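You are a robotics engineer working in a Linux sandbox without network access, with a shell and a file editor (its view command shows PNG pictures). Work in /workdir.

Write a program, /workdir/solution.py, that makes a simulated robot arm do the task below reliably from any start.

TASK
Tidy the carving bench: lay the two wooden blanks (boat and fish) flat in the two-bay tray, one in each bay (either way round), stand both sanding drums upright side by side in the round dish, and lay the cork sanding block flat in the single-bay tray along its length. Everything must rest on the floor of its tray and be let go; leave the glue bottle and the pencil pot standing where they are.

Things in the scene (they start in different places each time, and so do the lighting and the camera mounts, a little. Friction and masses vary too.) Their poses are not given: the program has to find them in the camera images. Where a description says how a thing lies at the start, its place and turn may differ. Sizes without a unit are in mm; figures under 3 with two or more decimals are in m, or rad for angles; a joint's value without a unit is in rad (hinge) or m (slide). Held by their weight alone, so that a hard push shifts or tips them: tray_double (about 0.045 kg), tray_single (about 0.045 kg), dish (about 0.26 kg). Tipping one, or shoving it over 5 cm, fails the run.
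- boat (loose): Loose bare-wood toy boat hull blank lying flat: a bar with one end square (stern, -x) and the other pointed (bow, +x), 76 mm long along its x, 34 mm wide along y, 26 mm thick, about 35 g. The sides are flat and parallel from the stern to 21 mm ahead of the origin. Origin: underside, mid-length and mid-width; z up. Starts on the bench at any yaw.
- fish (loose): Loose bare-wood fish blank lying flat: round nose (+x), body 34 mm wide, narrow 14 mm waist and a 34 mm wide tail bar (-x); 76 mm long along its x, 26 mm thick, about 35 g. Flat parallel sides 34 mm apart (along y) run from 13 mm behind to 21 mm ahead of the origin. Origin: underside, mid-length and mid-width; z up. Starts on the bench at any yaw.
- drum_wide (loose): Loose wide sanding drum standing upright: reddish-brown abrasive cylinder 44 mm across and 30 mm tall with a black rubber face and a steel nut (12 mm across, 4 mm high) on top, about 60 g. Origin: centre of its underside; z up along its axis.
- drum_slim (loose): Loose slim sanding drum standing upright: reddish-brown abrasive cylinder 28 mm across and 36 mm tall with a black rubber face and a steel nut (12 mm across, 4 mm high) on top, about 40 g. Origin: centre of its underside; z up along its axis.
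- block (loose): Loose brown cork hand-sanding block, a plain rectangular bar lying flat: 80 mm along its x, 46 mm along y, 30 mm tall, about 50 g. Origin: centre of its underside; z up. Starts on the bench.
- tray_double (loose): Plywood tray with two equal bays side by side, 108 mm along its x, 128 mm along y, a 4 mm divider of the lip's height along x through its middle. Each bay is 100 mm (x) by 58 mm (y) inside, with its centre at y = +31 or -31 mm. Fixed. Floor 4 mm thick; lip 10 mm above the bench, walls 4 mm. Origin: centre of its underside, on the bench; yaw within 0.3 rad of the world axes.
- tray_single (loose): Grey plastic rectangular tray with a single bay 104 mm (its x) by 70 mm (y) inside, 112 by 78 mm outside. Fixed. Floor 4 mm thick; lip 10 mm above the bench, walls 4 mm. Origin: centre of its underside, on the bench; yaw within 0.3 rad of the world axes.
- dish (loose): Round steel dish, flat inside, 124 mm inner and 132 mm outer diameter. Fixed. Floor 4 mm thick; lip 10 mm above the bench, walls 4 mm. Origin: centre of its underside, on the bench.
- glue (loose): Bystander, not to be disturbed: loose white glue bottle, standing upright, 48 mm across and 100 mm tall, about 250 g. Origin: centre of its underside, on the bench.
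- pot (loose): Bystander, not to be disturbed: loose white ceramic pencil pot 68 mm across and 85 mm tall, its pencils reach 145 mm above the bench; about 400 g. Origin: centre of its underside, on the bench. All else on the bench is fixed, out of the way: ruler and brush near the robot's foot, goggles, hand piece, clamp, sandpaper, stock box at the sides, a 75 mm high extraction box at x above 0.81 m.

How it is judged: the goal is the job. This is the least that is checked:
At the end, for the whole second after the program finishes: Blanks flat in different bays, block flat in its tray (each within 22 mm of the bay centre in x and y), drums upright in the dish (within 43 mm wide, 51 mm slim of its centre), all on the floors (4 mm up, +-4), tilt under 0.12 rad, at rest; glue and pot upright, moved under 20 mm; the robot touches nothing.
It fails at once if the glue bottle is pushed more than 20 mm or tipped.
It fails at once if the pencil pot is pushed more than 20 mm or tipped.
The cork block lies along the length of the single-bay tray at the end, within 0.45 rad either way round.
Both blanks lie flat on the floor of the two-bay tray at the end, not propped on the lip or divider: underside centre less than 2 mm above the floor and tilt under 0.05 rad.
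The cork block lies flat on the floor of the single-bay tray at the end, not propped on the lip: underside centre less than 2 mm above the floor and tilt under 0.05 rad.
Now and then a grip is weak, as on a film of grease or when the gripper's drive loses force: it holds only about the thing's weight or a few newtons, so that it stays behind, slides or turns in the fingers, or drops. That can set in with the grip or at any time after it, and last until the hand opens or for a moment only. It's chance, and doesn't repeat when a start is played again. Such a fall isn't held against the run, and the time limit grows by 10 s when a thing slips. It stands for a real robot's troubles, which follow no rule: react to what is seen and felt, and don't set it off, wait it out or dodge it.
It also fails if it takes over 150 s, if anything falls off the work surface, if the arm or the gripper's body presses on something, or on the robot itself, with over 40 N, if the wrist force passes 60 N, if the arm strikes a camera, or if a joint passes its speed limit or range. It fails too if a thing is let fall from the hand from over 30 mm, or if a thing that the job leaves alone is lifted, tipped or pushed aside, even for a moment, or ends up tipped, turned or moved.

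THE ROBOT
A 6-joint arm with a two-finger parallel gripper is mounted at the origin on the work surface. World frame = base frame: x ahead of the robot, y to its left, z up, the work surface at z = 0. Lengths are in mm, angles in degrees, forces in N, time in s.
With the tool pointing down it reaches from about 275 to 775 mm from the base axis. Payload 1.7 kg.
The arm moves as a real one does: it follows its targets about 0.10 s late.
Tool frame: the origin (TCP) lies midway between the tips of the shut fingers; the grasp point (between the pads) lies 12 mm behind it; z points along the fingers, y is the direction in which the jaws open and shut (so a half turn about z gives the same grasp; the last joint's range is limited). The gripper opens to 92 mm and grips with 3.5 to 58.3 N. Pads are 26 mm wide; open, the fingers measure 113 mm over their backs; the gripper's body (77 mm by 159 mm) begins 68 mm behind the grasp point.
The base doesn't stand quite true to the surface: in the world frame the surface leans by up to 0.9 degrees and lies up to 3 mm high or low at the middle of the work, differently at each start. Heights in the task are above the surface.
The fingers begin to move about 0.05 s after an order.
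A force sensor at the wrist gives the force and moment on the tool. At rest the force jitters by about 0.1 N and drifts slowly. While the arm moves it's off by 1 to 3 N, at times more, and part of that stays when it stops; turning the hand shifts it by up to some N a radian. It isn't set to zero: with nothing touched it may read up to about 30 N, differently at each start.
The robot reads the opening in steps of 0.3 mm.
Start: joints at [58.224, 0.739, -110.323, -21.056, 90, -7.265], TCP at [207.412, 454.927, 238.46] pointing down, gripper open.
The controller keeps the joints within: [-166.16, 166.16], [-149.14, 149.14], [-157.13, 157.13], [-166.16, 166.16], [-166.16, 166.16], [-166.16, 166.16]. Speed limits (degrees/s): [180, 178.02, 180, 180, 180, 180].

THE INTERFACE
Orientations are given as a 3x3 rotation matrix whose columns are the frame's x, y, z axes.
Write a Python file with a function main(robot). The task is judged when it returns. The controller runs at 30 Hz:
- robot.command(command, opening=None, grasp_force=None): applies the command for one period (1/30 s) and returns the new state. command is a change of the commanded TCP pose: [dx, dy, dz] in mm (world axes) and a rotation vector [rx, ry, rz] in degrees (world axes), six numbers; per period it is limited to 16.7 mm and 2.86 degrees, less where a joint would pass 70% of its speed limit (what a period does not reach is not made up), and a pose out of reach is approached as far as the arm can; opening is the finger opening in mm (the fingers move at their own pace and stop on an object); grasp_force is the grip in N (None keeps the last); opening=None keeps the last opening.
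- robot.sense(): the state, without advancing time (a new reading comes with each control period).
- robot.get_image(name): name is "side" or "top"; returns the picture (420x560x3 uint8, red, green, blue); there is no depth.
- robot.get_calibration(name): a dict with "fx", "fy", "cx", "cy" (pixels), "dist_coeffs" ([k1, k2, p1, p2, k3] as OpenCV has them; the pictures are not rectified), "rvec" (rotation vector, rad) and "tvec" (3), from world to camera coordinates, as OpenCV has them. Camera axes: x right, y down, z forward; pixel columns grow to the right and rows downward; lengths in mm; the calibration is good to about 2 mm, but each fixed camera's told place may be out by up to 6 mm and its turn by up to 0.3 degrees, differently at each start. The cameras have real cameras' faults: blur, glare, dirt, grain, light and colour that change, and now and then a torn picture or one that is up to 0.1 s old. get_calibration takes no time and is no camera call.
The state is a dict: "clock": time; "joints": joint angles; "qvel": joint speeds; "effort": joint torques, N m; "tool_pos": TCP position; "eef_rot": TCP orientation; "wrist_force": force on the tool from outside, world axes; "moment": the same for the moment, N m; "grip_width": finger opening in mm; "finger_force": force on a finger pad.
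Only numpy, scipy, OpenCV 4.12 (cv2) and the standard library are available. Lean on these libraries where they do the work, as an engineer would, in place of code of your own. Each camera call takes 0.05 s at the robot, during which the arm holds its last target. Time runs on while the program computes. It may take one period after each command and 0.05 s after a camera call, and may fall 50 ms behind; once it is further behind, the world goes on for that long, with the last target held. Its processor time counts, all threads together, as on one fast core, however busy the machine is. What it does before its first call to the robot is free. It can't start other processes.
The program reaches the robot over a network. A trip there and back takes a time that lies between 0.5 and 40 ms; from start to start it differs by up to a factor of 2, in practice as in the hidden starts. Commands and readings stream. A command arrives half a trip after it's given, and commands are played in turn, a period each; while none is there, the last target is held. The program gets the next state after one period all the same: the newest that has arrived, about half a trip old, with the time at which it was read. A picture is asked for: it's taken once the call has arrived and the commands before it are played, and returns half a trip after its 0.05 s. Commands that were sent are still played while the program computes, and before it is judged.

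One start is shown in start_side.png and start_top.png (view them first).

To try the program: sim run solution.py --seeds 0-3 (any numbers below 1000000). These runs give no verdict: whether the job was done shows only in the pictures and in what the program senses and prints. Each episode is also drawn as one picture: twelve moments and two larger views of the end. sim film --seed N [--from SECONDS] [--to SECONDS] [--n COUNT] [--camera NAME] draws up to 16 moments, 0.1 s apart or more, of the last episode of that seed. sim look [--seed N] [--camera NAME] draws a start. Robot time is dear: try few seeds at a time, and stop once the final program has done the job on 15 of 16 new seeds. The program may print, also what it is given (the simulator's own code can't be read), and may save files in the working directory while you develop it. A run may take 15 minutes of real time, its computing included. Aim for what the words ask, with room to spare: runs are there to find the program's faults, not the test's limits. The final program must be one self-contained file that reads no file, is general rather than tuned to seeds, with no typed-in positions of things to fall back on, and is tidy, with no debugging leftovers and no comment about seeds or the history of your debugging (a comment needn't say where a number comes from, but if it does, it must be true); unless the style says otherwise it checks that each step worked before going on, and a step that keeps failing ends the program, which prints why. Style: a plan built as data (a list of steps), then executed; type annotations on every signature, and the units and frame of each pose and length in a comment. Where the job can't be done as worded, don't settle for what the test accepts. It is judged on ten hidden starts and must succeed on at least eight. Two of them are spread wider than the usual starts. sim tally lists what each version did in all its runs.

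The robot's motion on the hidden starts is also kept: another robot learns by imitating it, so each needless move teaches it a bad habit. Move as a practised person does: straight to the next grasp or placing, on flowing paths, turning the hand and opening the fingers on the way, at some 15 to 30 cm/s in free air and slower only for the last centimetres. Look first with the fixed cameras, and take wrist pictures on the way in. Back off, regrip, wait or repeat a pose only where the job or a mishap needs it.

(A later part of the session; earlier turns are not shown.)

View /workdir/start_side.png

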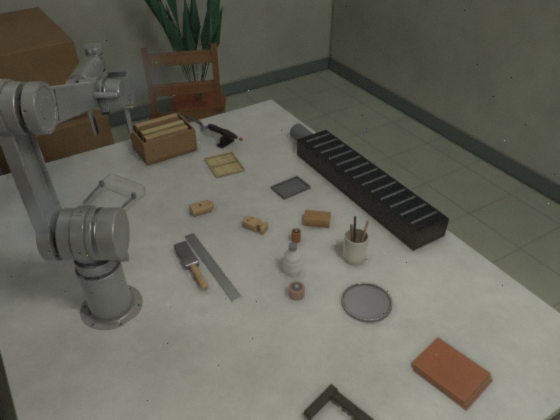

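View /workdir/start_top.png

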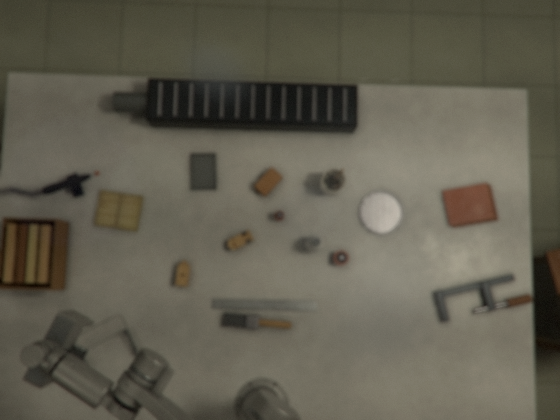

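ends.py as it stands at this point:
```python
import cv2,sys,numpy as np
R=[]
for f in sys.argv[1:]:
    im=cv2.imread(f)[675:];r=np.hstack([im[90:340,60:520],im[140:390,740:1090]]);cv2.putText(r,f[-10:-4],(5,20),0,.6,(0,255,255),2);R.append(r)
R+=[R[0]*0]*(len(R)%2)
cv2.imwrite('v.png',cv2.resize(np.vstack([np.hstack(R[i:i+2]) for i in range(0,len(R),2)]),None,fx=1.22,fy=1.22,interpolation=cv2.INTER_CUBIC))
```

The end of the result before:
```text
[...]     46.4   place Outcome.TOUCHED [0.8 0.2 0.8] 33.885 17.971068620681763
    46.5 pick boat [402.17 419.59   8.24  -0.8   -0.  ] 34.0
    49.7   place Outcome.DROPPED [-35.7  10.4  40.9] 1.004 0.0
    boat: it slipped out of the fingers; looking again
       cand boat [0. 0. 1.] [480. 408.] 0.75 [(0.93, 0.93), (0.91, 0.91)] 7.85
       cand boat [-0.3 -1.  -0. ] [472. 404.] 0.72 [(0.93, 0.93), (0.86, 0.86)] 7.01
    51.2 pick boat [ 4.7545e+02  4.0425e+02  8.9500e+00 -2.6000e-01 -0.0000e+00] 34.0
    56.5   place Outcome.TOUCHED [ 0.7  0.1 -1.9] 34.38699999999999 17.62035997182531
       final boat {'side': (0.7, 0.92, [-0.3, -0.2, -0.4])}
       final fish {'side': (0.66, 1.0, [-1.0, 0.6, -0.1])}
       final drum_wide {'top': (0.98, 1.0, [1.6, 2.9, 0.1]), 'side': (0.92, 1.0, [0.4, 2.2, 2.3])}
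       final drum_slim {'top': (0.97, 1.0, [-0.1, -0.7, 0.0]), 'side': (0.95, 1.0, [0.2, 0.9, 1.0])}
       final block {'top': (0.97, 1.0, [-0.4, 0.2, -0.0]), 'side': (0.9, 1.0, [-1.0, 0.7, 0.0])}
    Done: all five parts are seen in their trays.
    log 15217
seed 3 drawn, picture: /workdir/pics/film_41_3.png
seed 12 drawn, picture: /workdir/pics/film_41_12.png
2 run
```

```bash
cd /workdir; python3 ends.py pics/film_41_*.png; sed -n '/^# -* motion/,$p' solution.py; awk 'length>100' solution.py | wc -l; python3 -m pyflakes solution.py
```

View /workdir/v.png

```text
# ---------------------------------------------------------------------------------- motion

PERIOD = 1 / 30                  # s
SPEED, CREEP = 290.0, 22.0       # in free air, and when feeling for a floor, mm/s
TURN_RATE, JOINT_RATE = 1.35, 1.7  # of the hand and of any joint, rad/s
ACCELERATION = 900.0             # mm/s^2
GRIP = 18.0                      # N


def arch(start: Array, goal: Array, rise: float, swerve: float) -> BSpline:
    """A curve of hand rows that leaves and arrives vertically; rise and swerve are in mm."""
    controls = start + np.outer([0, 0, 0, 0.25, 0.75, 1, 1, 1], goal - start)
    controls[[1, -2], 2] += 12
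    controls[2:-2, 2] = min(start[2], goal[2]) + rise
    for end, near, upper in ((0, 1, 2), (-1, -2, -3)):  # an end that is already aloft needs no leg
        if controls[end, 2] + 12 > controls[upper, 2]:
            controls[[near, upper], 2] = controls[end, 2]
    controls[3:5, 2] = np.interp([0.25, 0.75], [0, 1], controls[[2, -3], 2])
    controls[3:5, :3] += swerve * turn(2, heading(goal - start))[:, 1]
    return BSpline(np.r_[0, 0, np.linspace(0, 1, 7), 1, 1], controls, 2)


def route(start: Array, goal: Array, openings: tuple[float, float], scene: Scene,
          load: Array | None = None) -> Array:
    """The shortest arch between two hand rows that keeps its distance from everything.

    openings are those at its start and its end, mm; load is as for distances().
    """
    points, berth = obstacles(scene)
    share = np.linspace(0, 1, 64)
    opening = np.where(share < 0.3, *openings)
    curves = [arch(start, goal, rise, swerve)
              for rise in (60 if load is None else 45, 75, 100, 135, 185, 215)
              for swerve in (0, 40, -40, 80, -80, 130, -130, 190, -190)]
    lengths = [np.linalg.norm(np.diff(curve(share)[:, :3], axis=0), axis=1).sum() for curve in curves]
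    best, best_cost = None, np.inf
    for i in np.argsort(lengths):
        rows = curves[i](share)
        if lengths[i] > best_cost or not kinematics(rows)[2][8:-8].all():
            continue
        gaps = distances(rows, opening, points, load)
        nearest, at_ends = gaps.min(axis=0), gaps[[0, -1]].min(axis=0)
        shortfall = max(min(1.4 * b, at_ends[berth == b].min()) - nearest[berth == b].min()
                        for b in np.unique(berth))
        crowding = (np.minimum(1.4 * berth, at_ends) - nearest).max()
        cost = lengths[i] + 30 * max(shortfall, 0) + 10 * max(crowding, 0)
        if cost < best_cost and nearest[berth == berth.max()].min() > 0:
            best, best_cost = curves[i], cost
    if best is None:
        raise Failure("there is no clear path for the hand")
    return best(np.linspace(0, 1, 600))


def timed(rows: Array, creep: float = 0.0) -> Array:
    """Resample a path at one row a period, easing in and out; its last creep mm are slow."""
    travel = np.linalg.norm(np.diff(rows[:, :3], axis=0), axis=1)
    effort = np.maximum.reduce([  # each piece's least duration, as mm at full speed
        travel, np.linalg.norm(np.diff(rows[:, 3:], axis=0), axis=1) * SPEED / TURN_RATE,
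        np.abs(np.diff(kinematics(rows)[0], axis=0)).max(axis=1) * SPEED / JOINT_RATE]) + 1e-4
    along = np.r_[0, effort.cumsum()]
    bend = np.linalg.norm(np.gradient(np.gradient(rows[:, :3], along, axis=0), along, axis=0), axis=1)
    limit = np.minimum(SPEED, CREEP + 8 * np.maximum(along[-1] - along - creep, 0))
    square = np.minimum(limit ** 2, np.maximum(1.5 * ACCELERATION / (bend + 1e-9), CREEP ** 2))
    square[[0, -1]] = 0
    ramp = 2 * ACCELERATION * along
    square = np.minimum(np.minimum.accumulate(square - ramp) + ramp,
                        np.minimum.accumulate((square + ramp)[::-1])[::-1] - ramp)
    speed = np.sqrt(np.maximum(square, 1.0))
    clock = np.r_[0, (2 * effort / (speed[1:] + speed[:-1])).cumsum()]
    ticks = np.arange(-PERIOD, clock[-1] + 3 * PERIOD, PERIOD)
    sampled = np.column_stack([np.interp(ticks, clock, column) for column in rows.T])
    return gaussian_filter1d(sampled, 1.0, axis=0, mode="nearest", radius=2)


class Outcome(Enum):
    ARRIVED = auto()
    TOUCHED = auto()
    DROPPED = auto()


class Arm:
    """Streams TCP poses to the robot, and feels for contact and for a lost grip."""

    def __init__(self, robot: Any) -> None:
        self.robot, self.state = robot, robot.sense()
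        self.target = self.hand      # commanded TCP pose
        self.opening = FULL_OPENING  # commanded, mm

    @property
    def hand(self) -> Pose:
        """Measured TCP pose."""
        return Pose(np.array(self.state["tool_pos"]), np.array(self.state["eef_rot"]))

    @property
    def width(self) -> float:
        """Measured finger opening, mm."""
        return float(self.state["grip_width"])

    def send(self, target: Pose) -> None:
        """Command a TCP pose for one period."""
        twist = Rotation.from_matrix(target.rot @ self.target.rot.T).as_rotvec(degrees=True)
        self.state = self.robot.command([*(target.pos - self.target.pos), *twist],
                                        opening=self.opening, grasp_force=GRIP)
        self.target = target

    def hold(self, periods: int) -> None:
        for _ in range(periods):
            self.send(self.target)

    def await_fingers(self, done: Callable[[], bool]) -> bool:
        """Keep still until done(), for a second at most."""
        for _ in range(30):
            self.hold(1)
            if done():
                return True
        return False

    def follow(self, rows: Array, opening: float | None = None, feel: float = 0.0) -> Outcome:
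        """Play a timed path, stopping early on contact or when the load leaves the fingers.

        The fingers go to opening (mm) once clear of the start. Within feel mm of the end a light
        touch counts as contact; elsewhere it takes a bump.
        """
        held = self.width if self.opening == 0 else None
        forces = deque([self.state["wrist_force"]] * 2, maxlen=9)
        for i, row in enumerate([*rows, rows[-1], rows[-1]]):
            if opening is not None and (np.linalg.norm((row - rows[0])[:3]) > 45 or 2 * i > len(rows)):
                self.opening = opening
            if held is None and self.state["finger_force"] > 5 and self.width < self.opening - 0.5:
                self.opening = self.width - 3  # the fingers' backs have met a wall: ease off it
            stride, height = row[:3] - self.target.pos, self.hand.pos[2]
            self.send(hand_pose(row))
            if held is not None and self.width < 0.6 * held:
                stride[2] = max(stride[2], 0)
                for share in (0.8, 0.6, 0.4, 0.2):  # brake
                    self.send(self.target.shifted(share * stride))
                return Outcome.DROPPED
            usual = np.median(forces, axis=0)  # the sensor has no zero, and drifts
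            push, earlier = self.state["wrist_force"] - usual, forces[-1] - usual
            forces.append(self.state["wrist_force"])
            # A weak grip lets the load slide, and passes on only about its weight.
            slow = abs(height - self.hand.pos[2]) < 2 * CREEP * PERIOD
            touch = push[2] > 3.5 or (held is not None and slow and min(push[2], earlier[2]) > 1.0)
            if touch and np.linalg.norm(self.hand.pos - rows[-1, :3]) < feel:
                self.send(self.target.shifted(UP * min(self.hand.pos[2] - self.target.pos[2], 16)))
                return Outcome.TOUCHED
            if i > 12 and np.linalg.norm(push) > 14:
                self.back_off()
                return Outcome.TOUCHED
        return Outcome.ARRIVED

    def back_off(self) -> None:
        """Bring the target, which runs ahead, back to where the hand was stopped."""
        lead = self.hand.pos - self.target.pos
        count = int(np.linalg.norm(lead) / 14) + 1
        for _ in range(count):
            self.send(self.target.shifted(lead / count))


# ------------------------------------------------------------------------------------ the plan

HOME = {"boat": "tray_double", "fish": "tray_double", "block": "tray_single",
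        "drum_wide": "dish", "drum_slim": "dish"}
BAYS = {"tray_double": (100.0, 58.0), "tray_single": (104.0, 70.0)}  # inside, along x and y, mm
DRUM_OFFSET = {"drum_wide": 21.0, "drum_slim": 29.0}                 # from the dish's centre, mm
GRASP_SLACKS = (28.0, 14.0)  # opening beyond a thing's width: usual, and in a tight place, mm
TIP_HEIGHT = 12.0            # fingertips over a thing's underside: above the lips, mm


@dataclass(frozen=True, eq=False)
class Step:
    """Pick up a part and set it down."""
    part: str
    grasp: Pose     # TCP in the part's frame, mm
    width: float    # of the part between the jaws, mm
    opening: float  # of the fingers on the way in, mm
    tray: str
    slot: Pose      # where the part goes, in the tray's frame, mm


def is_home(name: str, scene: Scene) -> bool:
    """Whether a part lies the right way up on the floor of its tray, clear of the walls."""
    local = scene[HOME[name]].inverse() @ scene[name]
    if local.rot[2, 2] < 0.95:
        return False
    if name in DRUMS:
        return bool(abs(np.hypot(*local.pos[:2]) - DRUM_OFFSET[name]) < 14)
    outline = rings_of(name, local)[0][0, :, :2]
    bay = [0, np.copysign(BAY_Y, local.pos[1]) if name in BLANKS else 0]
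    return bool((np.abs(outline - bay) < np.array(BAYS[HOME[name]]) / 2 - 1.5).all())


def free_slots(name: str, scene: Scene) -> Array:
    """Where a part's middle may go: x, y in mm in its tray's frame."""
    taken = [scene[HOME[name]].inverse().apply(scene[other].pos)[:2] for other in PARTS
             if other != name and HOME[other] == HOME[name] and is_home(other, scene)]
    if name in DRUMS:
        return DRUM_OFFSET[name] * (-taken[0][None] / np.linalg.norm(taken[0]) if taken else circle(1, 6))
    if name in BLANKS:
        return np.array([[0, y] for y in (BAY_Y, -BAY_Y) if not taken or y * taken[0][1] < 0])
    return np.zeros((1, 2))


def grips(name: str, rot: Array, righting: bool) -> list[tuple[float, float, float, float]]:
    """Ways to hold a part that is turned by rot: the hand's yaw (rad), the width held (mm), the
    turn about the jaw axis (rad) that rights it or brings it half way, and a cost (mm)."""
    length, width, height = MODELS[name].size
    if abs(rot[2, 2]) < 0.5:
        yaw = heading(rot[:, 2])
        if righting:
            return [(yaw, length, -np.pi / 2, 0), (yaw + np.pi, length, np.pi / 2, 0)]
        widths, costs = (length, height), (0, 350) if name in DRUMS else (350, 0)
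    elif name in DRUMS:
        return [(yaw, width, tip, 0) for yaw in np.arange(12) * np.pi / 6
                for tip in ((np.pi / 2, -np.pi / 2) if righting and rot[2, 2] < 0 else (0,))]
    else:
        yaw, widths, costs = heading(rot[:, 0]), (width, length), (0, 350)
    return [(yaw + k * np.pi / 2, widths[k % 2], 0, costs[k % 2]) for k in range(4)]


def awkwardness(rows: Array, opening: Array, scene: Scene) -> Array:
    """Cost (mm) of each hand row for crowding other things; infinite where it cannot be held."""
    points, berth = obstacles(scene)
    near = np.linalg.norm(points[:, :2] - rows[:, :2].mean(axis=0), axis=1) < 3 * points[:, 2] + 120
    _, first, back = np.unique(np.column_stack([rows, opening]).round(2), axis=0,
                               return_index=True, return_inverse=True)
    gaps = distances(rows[first], opening[first], points[near])
    cost = 600 * np.max(1 - gaps / berth[near], axis=1, initial=0) ** 2
    possible = kinematics(rows[first])[2] & (gaps > np.minimum(berth[near] - 8.5, 3)).all(axis=1)
    return np.where(possible, cost, np.inf)[back.ravel()]


def spare_spots(name: str, scene: Scene) -> Array:
    """The nearest few free places on the bench at which to set a part aside, mm, world."""
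    free = WORK_AREA & away_from(scene, 85) & (np.abs(MAP_REACH - 540) < 130)
    free &= (MAP_XY[..., 0] > 380) & (np.abs(MAP_XY[..., 1]) < 400)
    spots = MAP_XY[::10, ::10][free[::10, ::10]]
    nearest = np.argsort(np.linalg.norm(spots - scene[name].pos[:2], axis=1))[:4]
    known = np.array([scene[thing].pos for thing in (*TRAYS, *BYSTANDERS)])  # all on the bench
    plane = np.linalg.lstsq(np.insert(known[:, :2], 2, 1, axis=1), known[:, 2], rcond=None)[0]
    return np.column_stack([spots[nearest], spots[nearest] @ plane[:2] + plane[2]])


def choose_step(name: str, scene: Scene, hand: Array, aside: bool = False) -> Step | None:
    """The easiest way, from the hand row, to move a part to its tray or aside onto the bench.

    The hand leans, opens less or grips lengthwise only where it would otherwise crowd something.
    """
    pose, tray = scene[name], scene[HOME[name]]
    others = {other: there for other, there in scene.items() if other != name}
    if aside or pose.rot[2, 2] < -0.5:  # one that is upside down is first laid on its side
        spots = spare_spots(name, scene)
    else:
        spots = tray.apply(np.insert(free_slots(name, scene), 2, FLOOR, axis=1))
        strays = [centre(n, others[n]) for n in PARTS if n != name and not is_home(n, scene)]
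        spots = [spot for spot in spots if all(np.linalg.norm(spot - s) > 50 for s in strays)]
    best, best_cost = None, np.inf
    for lean, slack in itertools.product(np.radians([0, 12, -12, 24, -24, 36, -36]), GRASP_SLACKS):
        handicap = 500 * abs(lean) + 5 * (GRASP_SLACKS[0] - slack)  # like all costs, as mm of travel
        if handicap > best_cost or not len(spots):
            continue
        options = []
        for yaw, width, tip, cost in grips(name, pose.rot, righting=not aside):
            rot = turn(2, yaw) @ turn(1, lean - tip / 2) @ DOWN
            # How far (mm) the fingertips reach past the part's middle.
            depth = half_height(name, pose.rot) - TIP_HEIGHT - 6 * abs(lean)
            if tip:
                depth = -4.0 if name in BLANKS else 0.0
            pick = Pose(centre(name, pose) + depth * rot[:, 2], rot)
            grasp, pick_row = pose.inverse() @ pick, hand_row(pick)
            righted = turn(1, tip) @ turn(2, -yaw) @ pose.rot  # as held with the hand at yaw 0
            if abs(righted[2, 2]) < 0.5:  # left on its side: the hand can best right it sideways
                yaws = np.array([-np.pi, np.pi]) / 2 - heading(righted[:, 2]) + heading(spots[0]) - 0.1
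            elif name in DRUMS:
                yaws = np.arange(8) * np.pi / 4 if tip else yaw + np.arange(-2, 3) * np.pi / 6
            else:
                yaws = heading(tray.rot[:, 0]) - heading(righted[:, 0]) + np.array([0, np.pi])
            for end_yaw, spot in itertools.product(yaws, spots):
                goal = resting(name, spot, turn(2, end_yaw) @ righted)
                options.append((pick_row, hand_row(goal @ grasp), width, cost, grasp, goal))
        picks, places, widths, costs, grasps, goals = map(np.array, zip(*options))
        trouble = (costs + handicap + awkwardness(picks, open_for(widths, slack), others)
                   + awkwardness(places, open_for(widths, release_slack(widths)), others))
        effort = (40 * (np.abs(picks[:, 3] - hand[3]) + np.abs(places[:, 3] - picks[:, 3]))
                  + 8 * np.abs(places[:, 3]) + 0.3 * np.linalg.norm((places - picks)[:, :3], axis=1))
        i = int(np.argmin(trouble + effort))
        if trouble[i] < best_cost:
            best = Step(name, grasps[i], float(widths[i]), float(open_for(widths[i], slack)),
                        HOME[name], tray.inverse() @ goals[i])
            best_cost = trouble[i]
    return best


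def open_for(width: Any, slack: float) -> Any:
    """Finger opening around a width, all in mm."""
    return np.minimum(width + slack, FULL_OPENING)


def release_slack(width: Any) -> Any:
    """How far (mm) to open beyond a width (mm) to let go; held lengthwise, the walls are close."""
    return np.where(width > 60, 7.0, 12.0)


def make_plan(scene: Scene, hand: Array, first: Sequence[str]) -> list[Step]:
    """Steps for all parts not yet home, from the hand row, by the shortest tour that starts with a
    fallen part or else with one of first. It ends early where room has to be made for a part."""
    fallen = [name for name in PARTS if scene[name].rot[2, 2] < 0.5]

    def tour(order: Sequence[str]) -> float:
        stops = [hand[:3], *(scene[thing].pos for name in order for thing in (name, HOME[name]))]
        return float(np.linalg.norm(np.diff(stops, axis=0), axis=1).sum()
                     + 1e4 * any(name not in (fallen or first) for name in order[:1]))

    scene, plan = dict(scene), []
    waiting = list(min(itertools.permutations(n for n in PARTS if not is_home(n, scene)), key=tour))
    while waiting:
        choice = waiting[:1] if waiting[0] in fallen else waiting
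        step = next(filter(None, (choose_step(name, scene, hand) for name in choice)), None)
        if step is None:
            return [*plan, make_room(waiting[0], scene, hand)]
        plan.append(step)
        waiting.remove(step.part)
        scene[step.part] = scene[step.tray] @ step.slot
        hand = hand_row(scene[step.part] @ step.grasp)
    return plan


def make_room(stuck: str, scene: Scene, hand: Array) -> Step:
    """A step that sets the stuck part aside or, failing that, a part that crowds it."""
    apart = {name: np.linalg.norm(scene[name].pos - scene[stuck].pos) for name in PARTS}  # mm
    for name in sorted(PARTS, key=apart.get):
        if apart[name] < 90 and (step := choose_step(name, scene, hand, aside=True)):
            return step
    raise Failure(f"there is no safe way to move {stuck}")


# ----------------------------------------------------------------------------------- execution

ATTEMPTS = 6      # for each part
OVERTRAVEL = 4.0  # a floor is felt for this far down, which keeps the tips above the lip, mm


class Mishap(Exception):
    """A step went wrong in a way that a new look and a new plan may mend."""


class Job:
    def __init__(self, robot: Any) -> None:
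        self.eyes = Eyes(robot)
        self.survey = self.eyes.survey
        self.arm = Arm(robot)
        self.unseen: dict[str, Transfer] = {}  # parts set down by feel, but not yet seen there

    def run(self) -> None:
        self.eyes.survey_bench()
        attempts: Counter[str] = Counter()
        first = DRUMS  # the dish is roomy, and the first transfer ties the cameras to the arm
        while plan := make_plan(self.survey.scene(), hand_row(self.arm.target), first):
            try:
                for step in plan:
                    attempts[step.part] += 1
                    if attempts[step.part] > ATTEMPTS:
                        raise Failure(f"{step.part} is not in place after {ATTEMPTS} attempts")
                    self.place(step, self.pick(step, wary=attempts[step.part] > 1))
                lost = self.check_all()
            except Mishap as mishap:
                print(f"{step.part}: {mishap}; looking again")
                lost = {step.part}
            if lost:
                self.recover(lost)
            first = tuple(lost)

    def move(self, goal: Array, opening: float, creep: float = 0.0) -> Outcome:
        """Take the empty hand to a hand row, the last creep mm slowly, and set the fingers to
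        opening (mm) on the way."""
        arm = self.arm
        rows = route(hand_row(arm.target), goal, (arm.opening, opening), self.survey.scene())
        return arm.follow(timed(rows, creep), opening, feel=creep + 8)

    def pick(self, step: Step, wary: bool) -> Pose:
        """Grip the part, feeling the way in if wary; return the TCP pose at which it is gripped."""
        arm = self.arm
        goal = self.survey.scene()[step.part] @ step.grasp
        if self.move(hand_row(goal), step.opening, 20.0 * wary) is Outcome.TOUCHED:
            if np.linalg.norm(arm.hand.pos - goal.pos) > 7:
                raise Mishap("the fingers met something on the way in")
            arm.send(arm.target.shifted(UP))
        arm.opening = 0.0
        arm.hold(1)
        self.check_placed(1)  # while the fingers close
        arm.await_fingers(lambda: arm.state["finger_force"] > 0.6 * GRIP or arm.width < 5)
        if abs(arm.width - step.width) > 4:
            width = arm.width
            self.release(step.width, GRASP_SLACKS[0])
            raise Mishap(f"the fingers closed to {width:.0f} mm, not {step.width:.0f} mm")
        return arm.hand

    def place(self, step: Step, taken: Pose) -> None:
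        """Carry the part, gripped at the TCP pose taken, to its slot; feel for the floor; let go."""
        arm, survey, name = self.arm, self.survey, step.part
        source = survey.latest()[name]
        middle = taken.inverse().apply(centre(name, survey.pose(source))) * [1, 0, 1]
        held = posed(name, middle, step.grasp.rot.T)  # in the tool frame, centred by the jaws
        goal = survey.scene()[step.tray] @ step.slot @ held.inverse()
        rows = route(hand_row(arm.target), hand_row(goal), (step.width, step.width),
                     survey.scene(name), rings_of(name, held)[0].reshape(-1, 3))
        probe = rows[-1] - np.outer(np.linspace(0.25, OVERTRAVEL, 16), np.eye(5)[2])
        outcome = arm.follow(timed(np.vstack([rows, probe]), OVERTRAVEL + 5), feel=OVERTRAVEL + 20)
        released = arm.hand
        here = centre(name, released @ held)[:2]
        target = Station(name, here, (goal @ held).rot, FLOOR)
        if outcome is Outcome.DROPPED:
            arm.opening = step.opening
            survey.stations.append(target)
            raise Mishap("it slipped out of the fingers")
        if np.linalg.norm(released.pos - goal.pos) > 22:
            raise Failure(f"{name} met an obstacle while it was carried")
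        self.release(step.width, release_slack(step.width))
        survey.stations.append(target)
        if released.pos[2] - goal.pos[2] > 4.5:
            raise Mishap("it touched down early")
        if source.rot[2, 2] < 0.5:
            raise Mishap("it had to be turned over")
        self.unseen[name] = Transfer(source, taken, target, released, outcome is Outcome.TOUCHED)

    def release(self, width: float, slack: float) -> None:
        """Open slack mm wider than a thing's width (mm), and wait until the fingers are off it."""
        arm, closed = self.arm, self.arm.width
        arm.opening = open_for(max(closed, width), slack)
        if not arm.await_fingers(lambda: arm.width > min(closed + 2, arm.opening - 1)):
            raise Failure("the fingers do not open")

    def views(self, name: str) -> list[str]:
        """The cameras from which the robot does not hide a thing."""
        middle = centre(name, self.survey.scene()[name])
        return [c for c, camera in self.survey.cameras.items()
                if sight_gaps(hand_row(self.arm.target)[None], camera, middle)[0]
                > max(MODELS[name].size) / 2]

    def check_placed(self, frames: int) -> None:
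        """Look for the parts set down earlier; each one seen also refines the survey."""
        views = {name: self.views(name) for name in self.unseen}
        if not any(views.values()):
            return
        self.eyes.look(frames)
        for name, transfer in list(self.unseen.items()):
            if seen := self.eyes.confirm(transfer.target, views[name]):
                transfer.target.sightings = seen
                self.survey.transfers.append(self.unseen.pop(name))
        self.survey.adjust()

    def check_all(self) -> set[str]:
        """Lift the hand clear and return the parts that are not seen where they should be."""
        for views, gap in ((["side"], 45), (BLUR, 70)):
            if self.unseen:
                self.stand_back(self.unseen, views, gap)
                self.check_placed(3)
        lost, scene = set(self.unseen), self.survey.scene()
        for name in PARTS:
            seen = self.eyes.sight(name, scene[name], self.survey.scene(name), self.views(name))
            clear = {c: s for c, s in seen.items() if s.visible > 0.7}
            if clear and not any(s.shows(scene[name], c) for c, s in seen.items()):
                lost.add(name)
        return lost

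    def stand_back(self, names: Iterable[str], views: Iterable[str], gap: float) -> None:
        """Lift the hand the shortest way until it is gap mm off the cameras' lines to things."""
        start, scene = hand_row(self.arm.target), self.survey.scene()
        offsets = np.vstack([[0, 0], *(circle(radius, 12) for radius in range(45, 361, 45))])
        rows = np.array([[*(start[:2] + offset), height, start[3], 0]
                         for height in (110, 200) for offset in offsets])
        rows[:, 3] += np.arctan2(rows[:, 1], rows[:, 0]) - heading(start)
        hidden = sum(np.maximum(gap - sight_gaps(rows, self.survey.cameras[c], scene[name].pos), 0)
                     for c in views for name in names)
        stray = (rows[:, 0] < min(300, start[0])) | (np.abs(rows[:, 1]) > max(440, abs(start[1])))
        cost = (np.linalg.norm((rows - start)[:, :3], axis=1) + 10 * hidden + 1e4 * stray
                + 10 * awkwardness(rows, np.full(len(rows), FULL_OPENING), scene))
        if np.linalg.norm((rows[np.argmin(cost)] - start)[:3]) > 5:
            self.move(rows[np.argmin(cost)], self.arm.opening)

    def recover(self, lost: set[str]) -> None:
        """Find parts that are not where they should be, and whatever they may have knocked."""
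        for gap in (70, 70, 70, 140, 140, 210):
            self.stand_back(lost, BLUR, gap)
            self.eyes.look(3)
            for name in sorted(lost):
                self.unseen.pop(name, None)
                if self.eyes.relocate(name) and self.is_settled(name, gap > 100):
                    lost = (lost - {name}) | self.knocked_by(name)
            if not lost:
                return
        raise Failure(f"cannot find {', '.join(sorted(lost))} any more")

    def is_settled(self, name: str, lenient: bool) -> bool:
        """Whether a part just found is in both cameras' view (unless lenient) and not rolling."""
        station, views = self.survey.latest()[name], self.views(name)
        if len(views) < len(BLUR) and not lenient:
            return False
        if name not in DRUMS or abs(station.rot[2, 2]) > 0.5:
            return True
        self.eyes.look(1)
        return any(np.linalg.norm(s.pixel - station.sightings[c].pixel) < 0.7
                   for c, s in self.eyes.confirm(station, views).items())

    def knocked_by(self, stray: str) -> set[str]:
        """Follow up small shifts of the things near a stray part; return the parts that are gone."""
        survey, gone = self.survey, set()
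        stations = survey.latest()
        spot = stations.pop(stray).spot
        for name, station in stations.items():
            if name in BYSTANDERS or np.linalg.norm(station.spot - spot) > 110:
                continue
            views = self.views(name)
            shifts = [np.linalg.norm(s.pose.pos - survey.pose(station).pos)
                      for s in self.eyes.confirm(station, views).values()]
            if len(shifts) == len(BLUR) and min(shifts) > 4:
                self.unseen.pop(name, None)
                survey.stations.append(replace(station))
                self.eyes.refine(survey.stations[-1:])
            elif not shifts and name in PARTS and len(views) == len(BLUR):
                gone.add(name)
        return gone


def main(robot: Any) -> None:
    try:
        Job(robot).run()
        print("Done: all five parts are seen in their trays.")
    except Failure as failure:
        print(f"Stopped: {failure}.")
19
```

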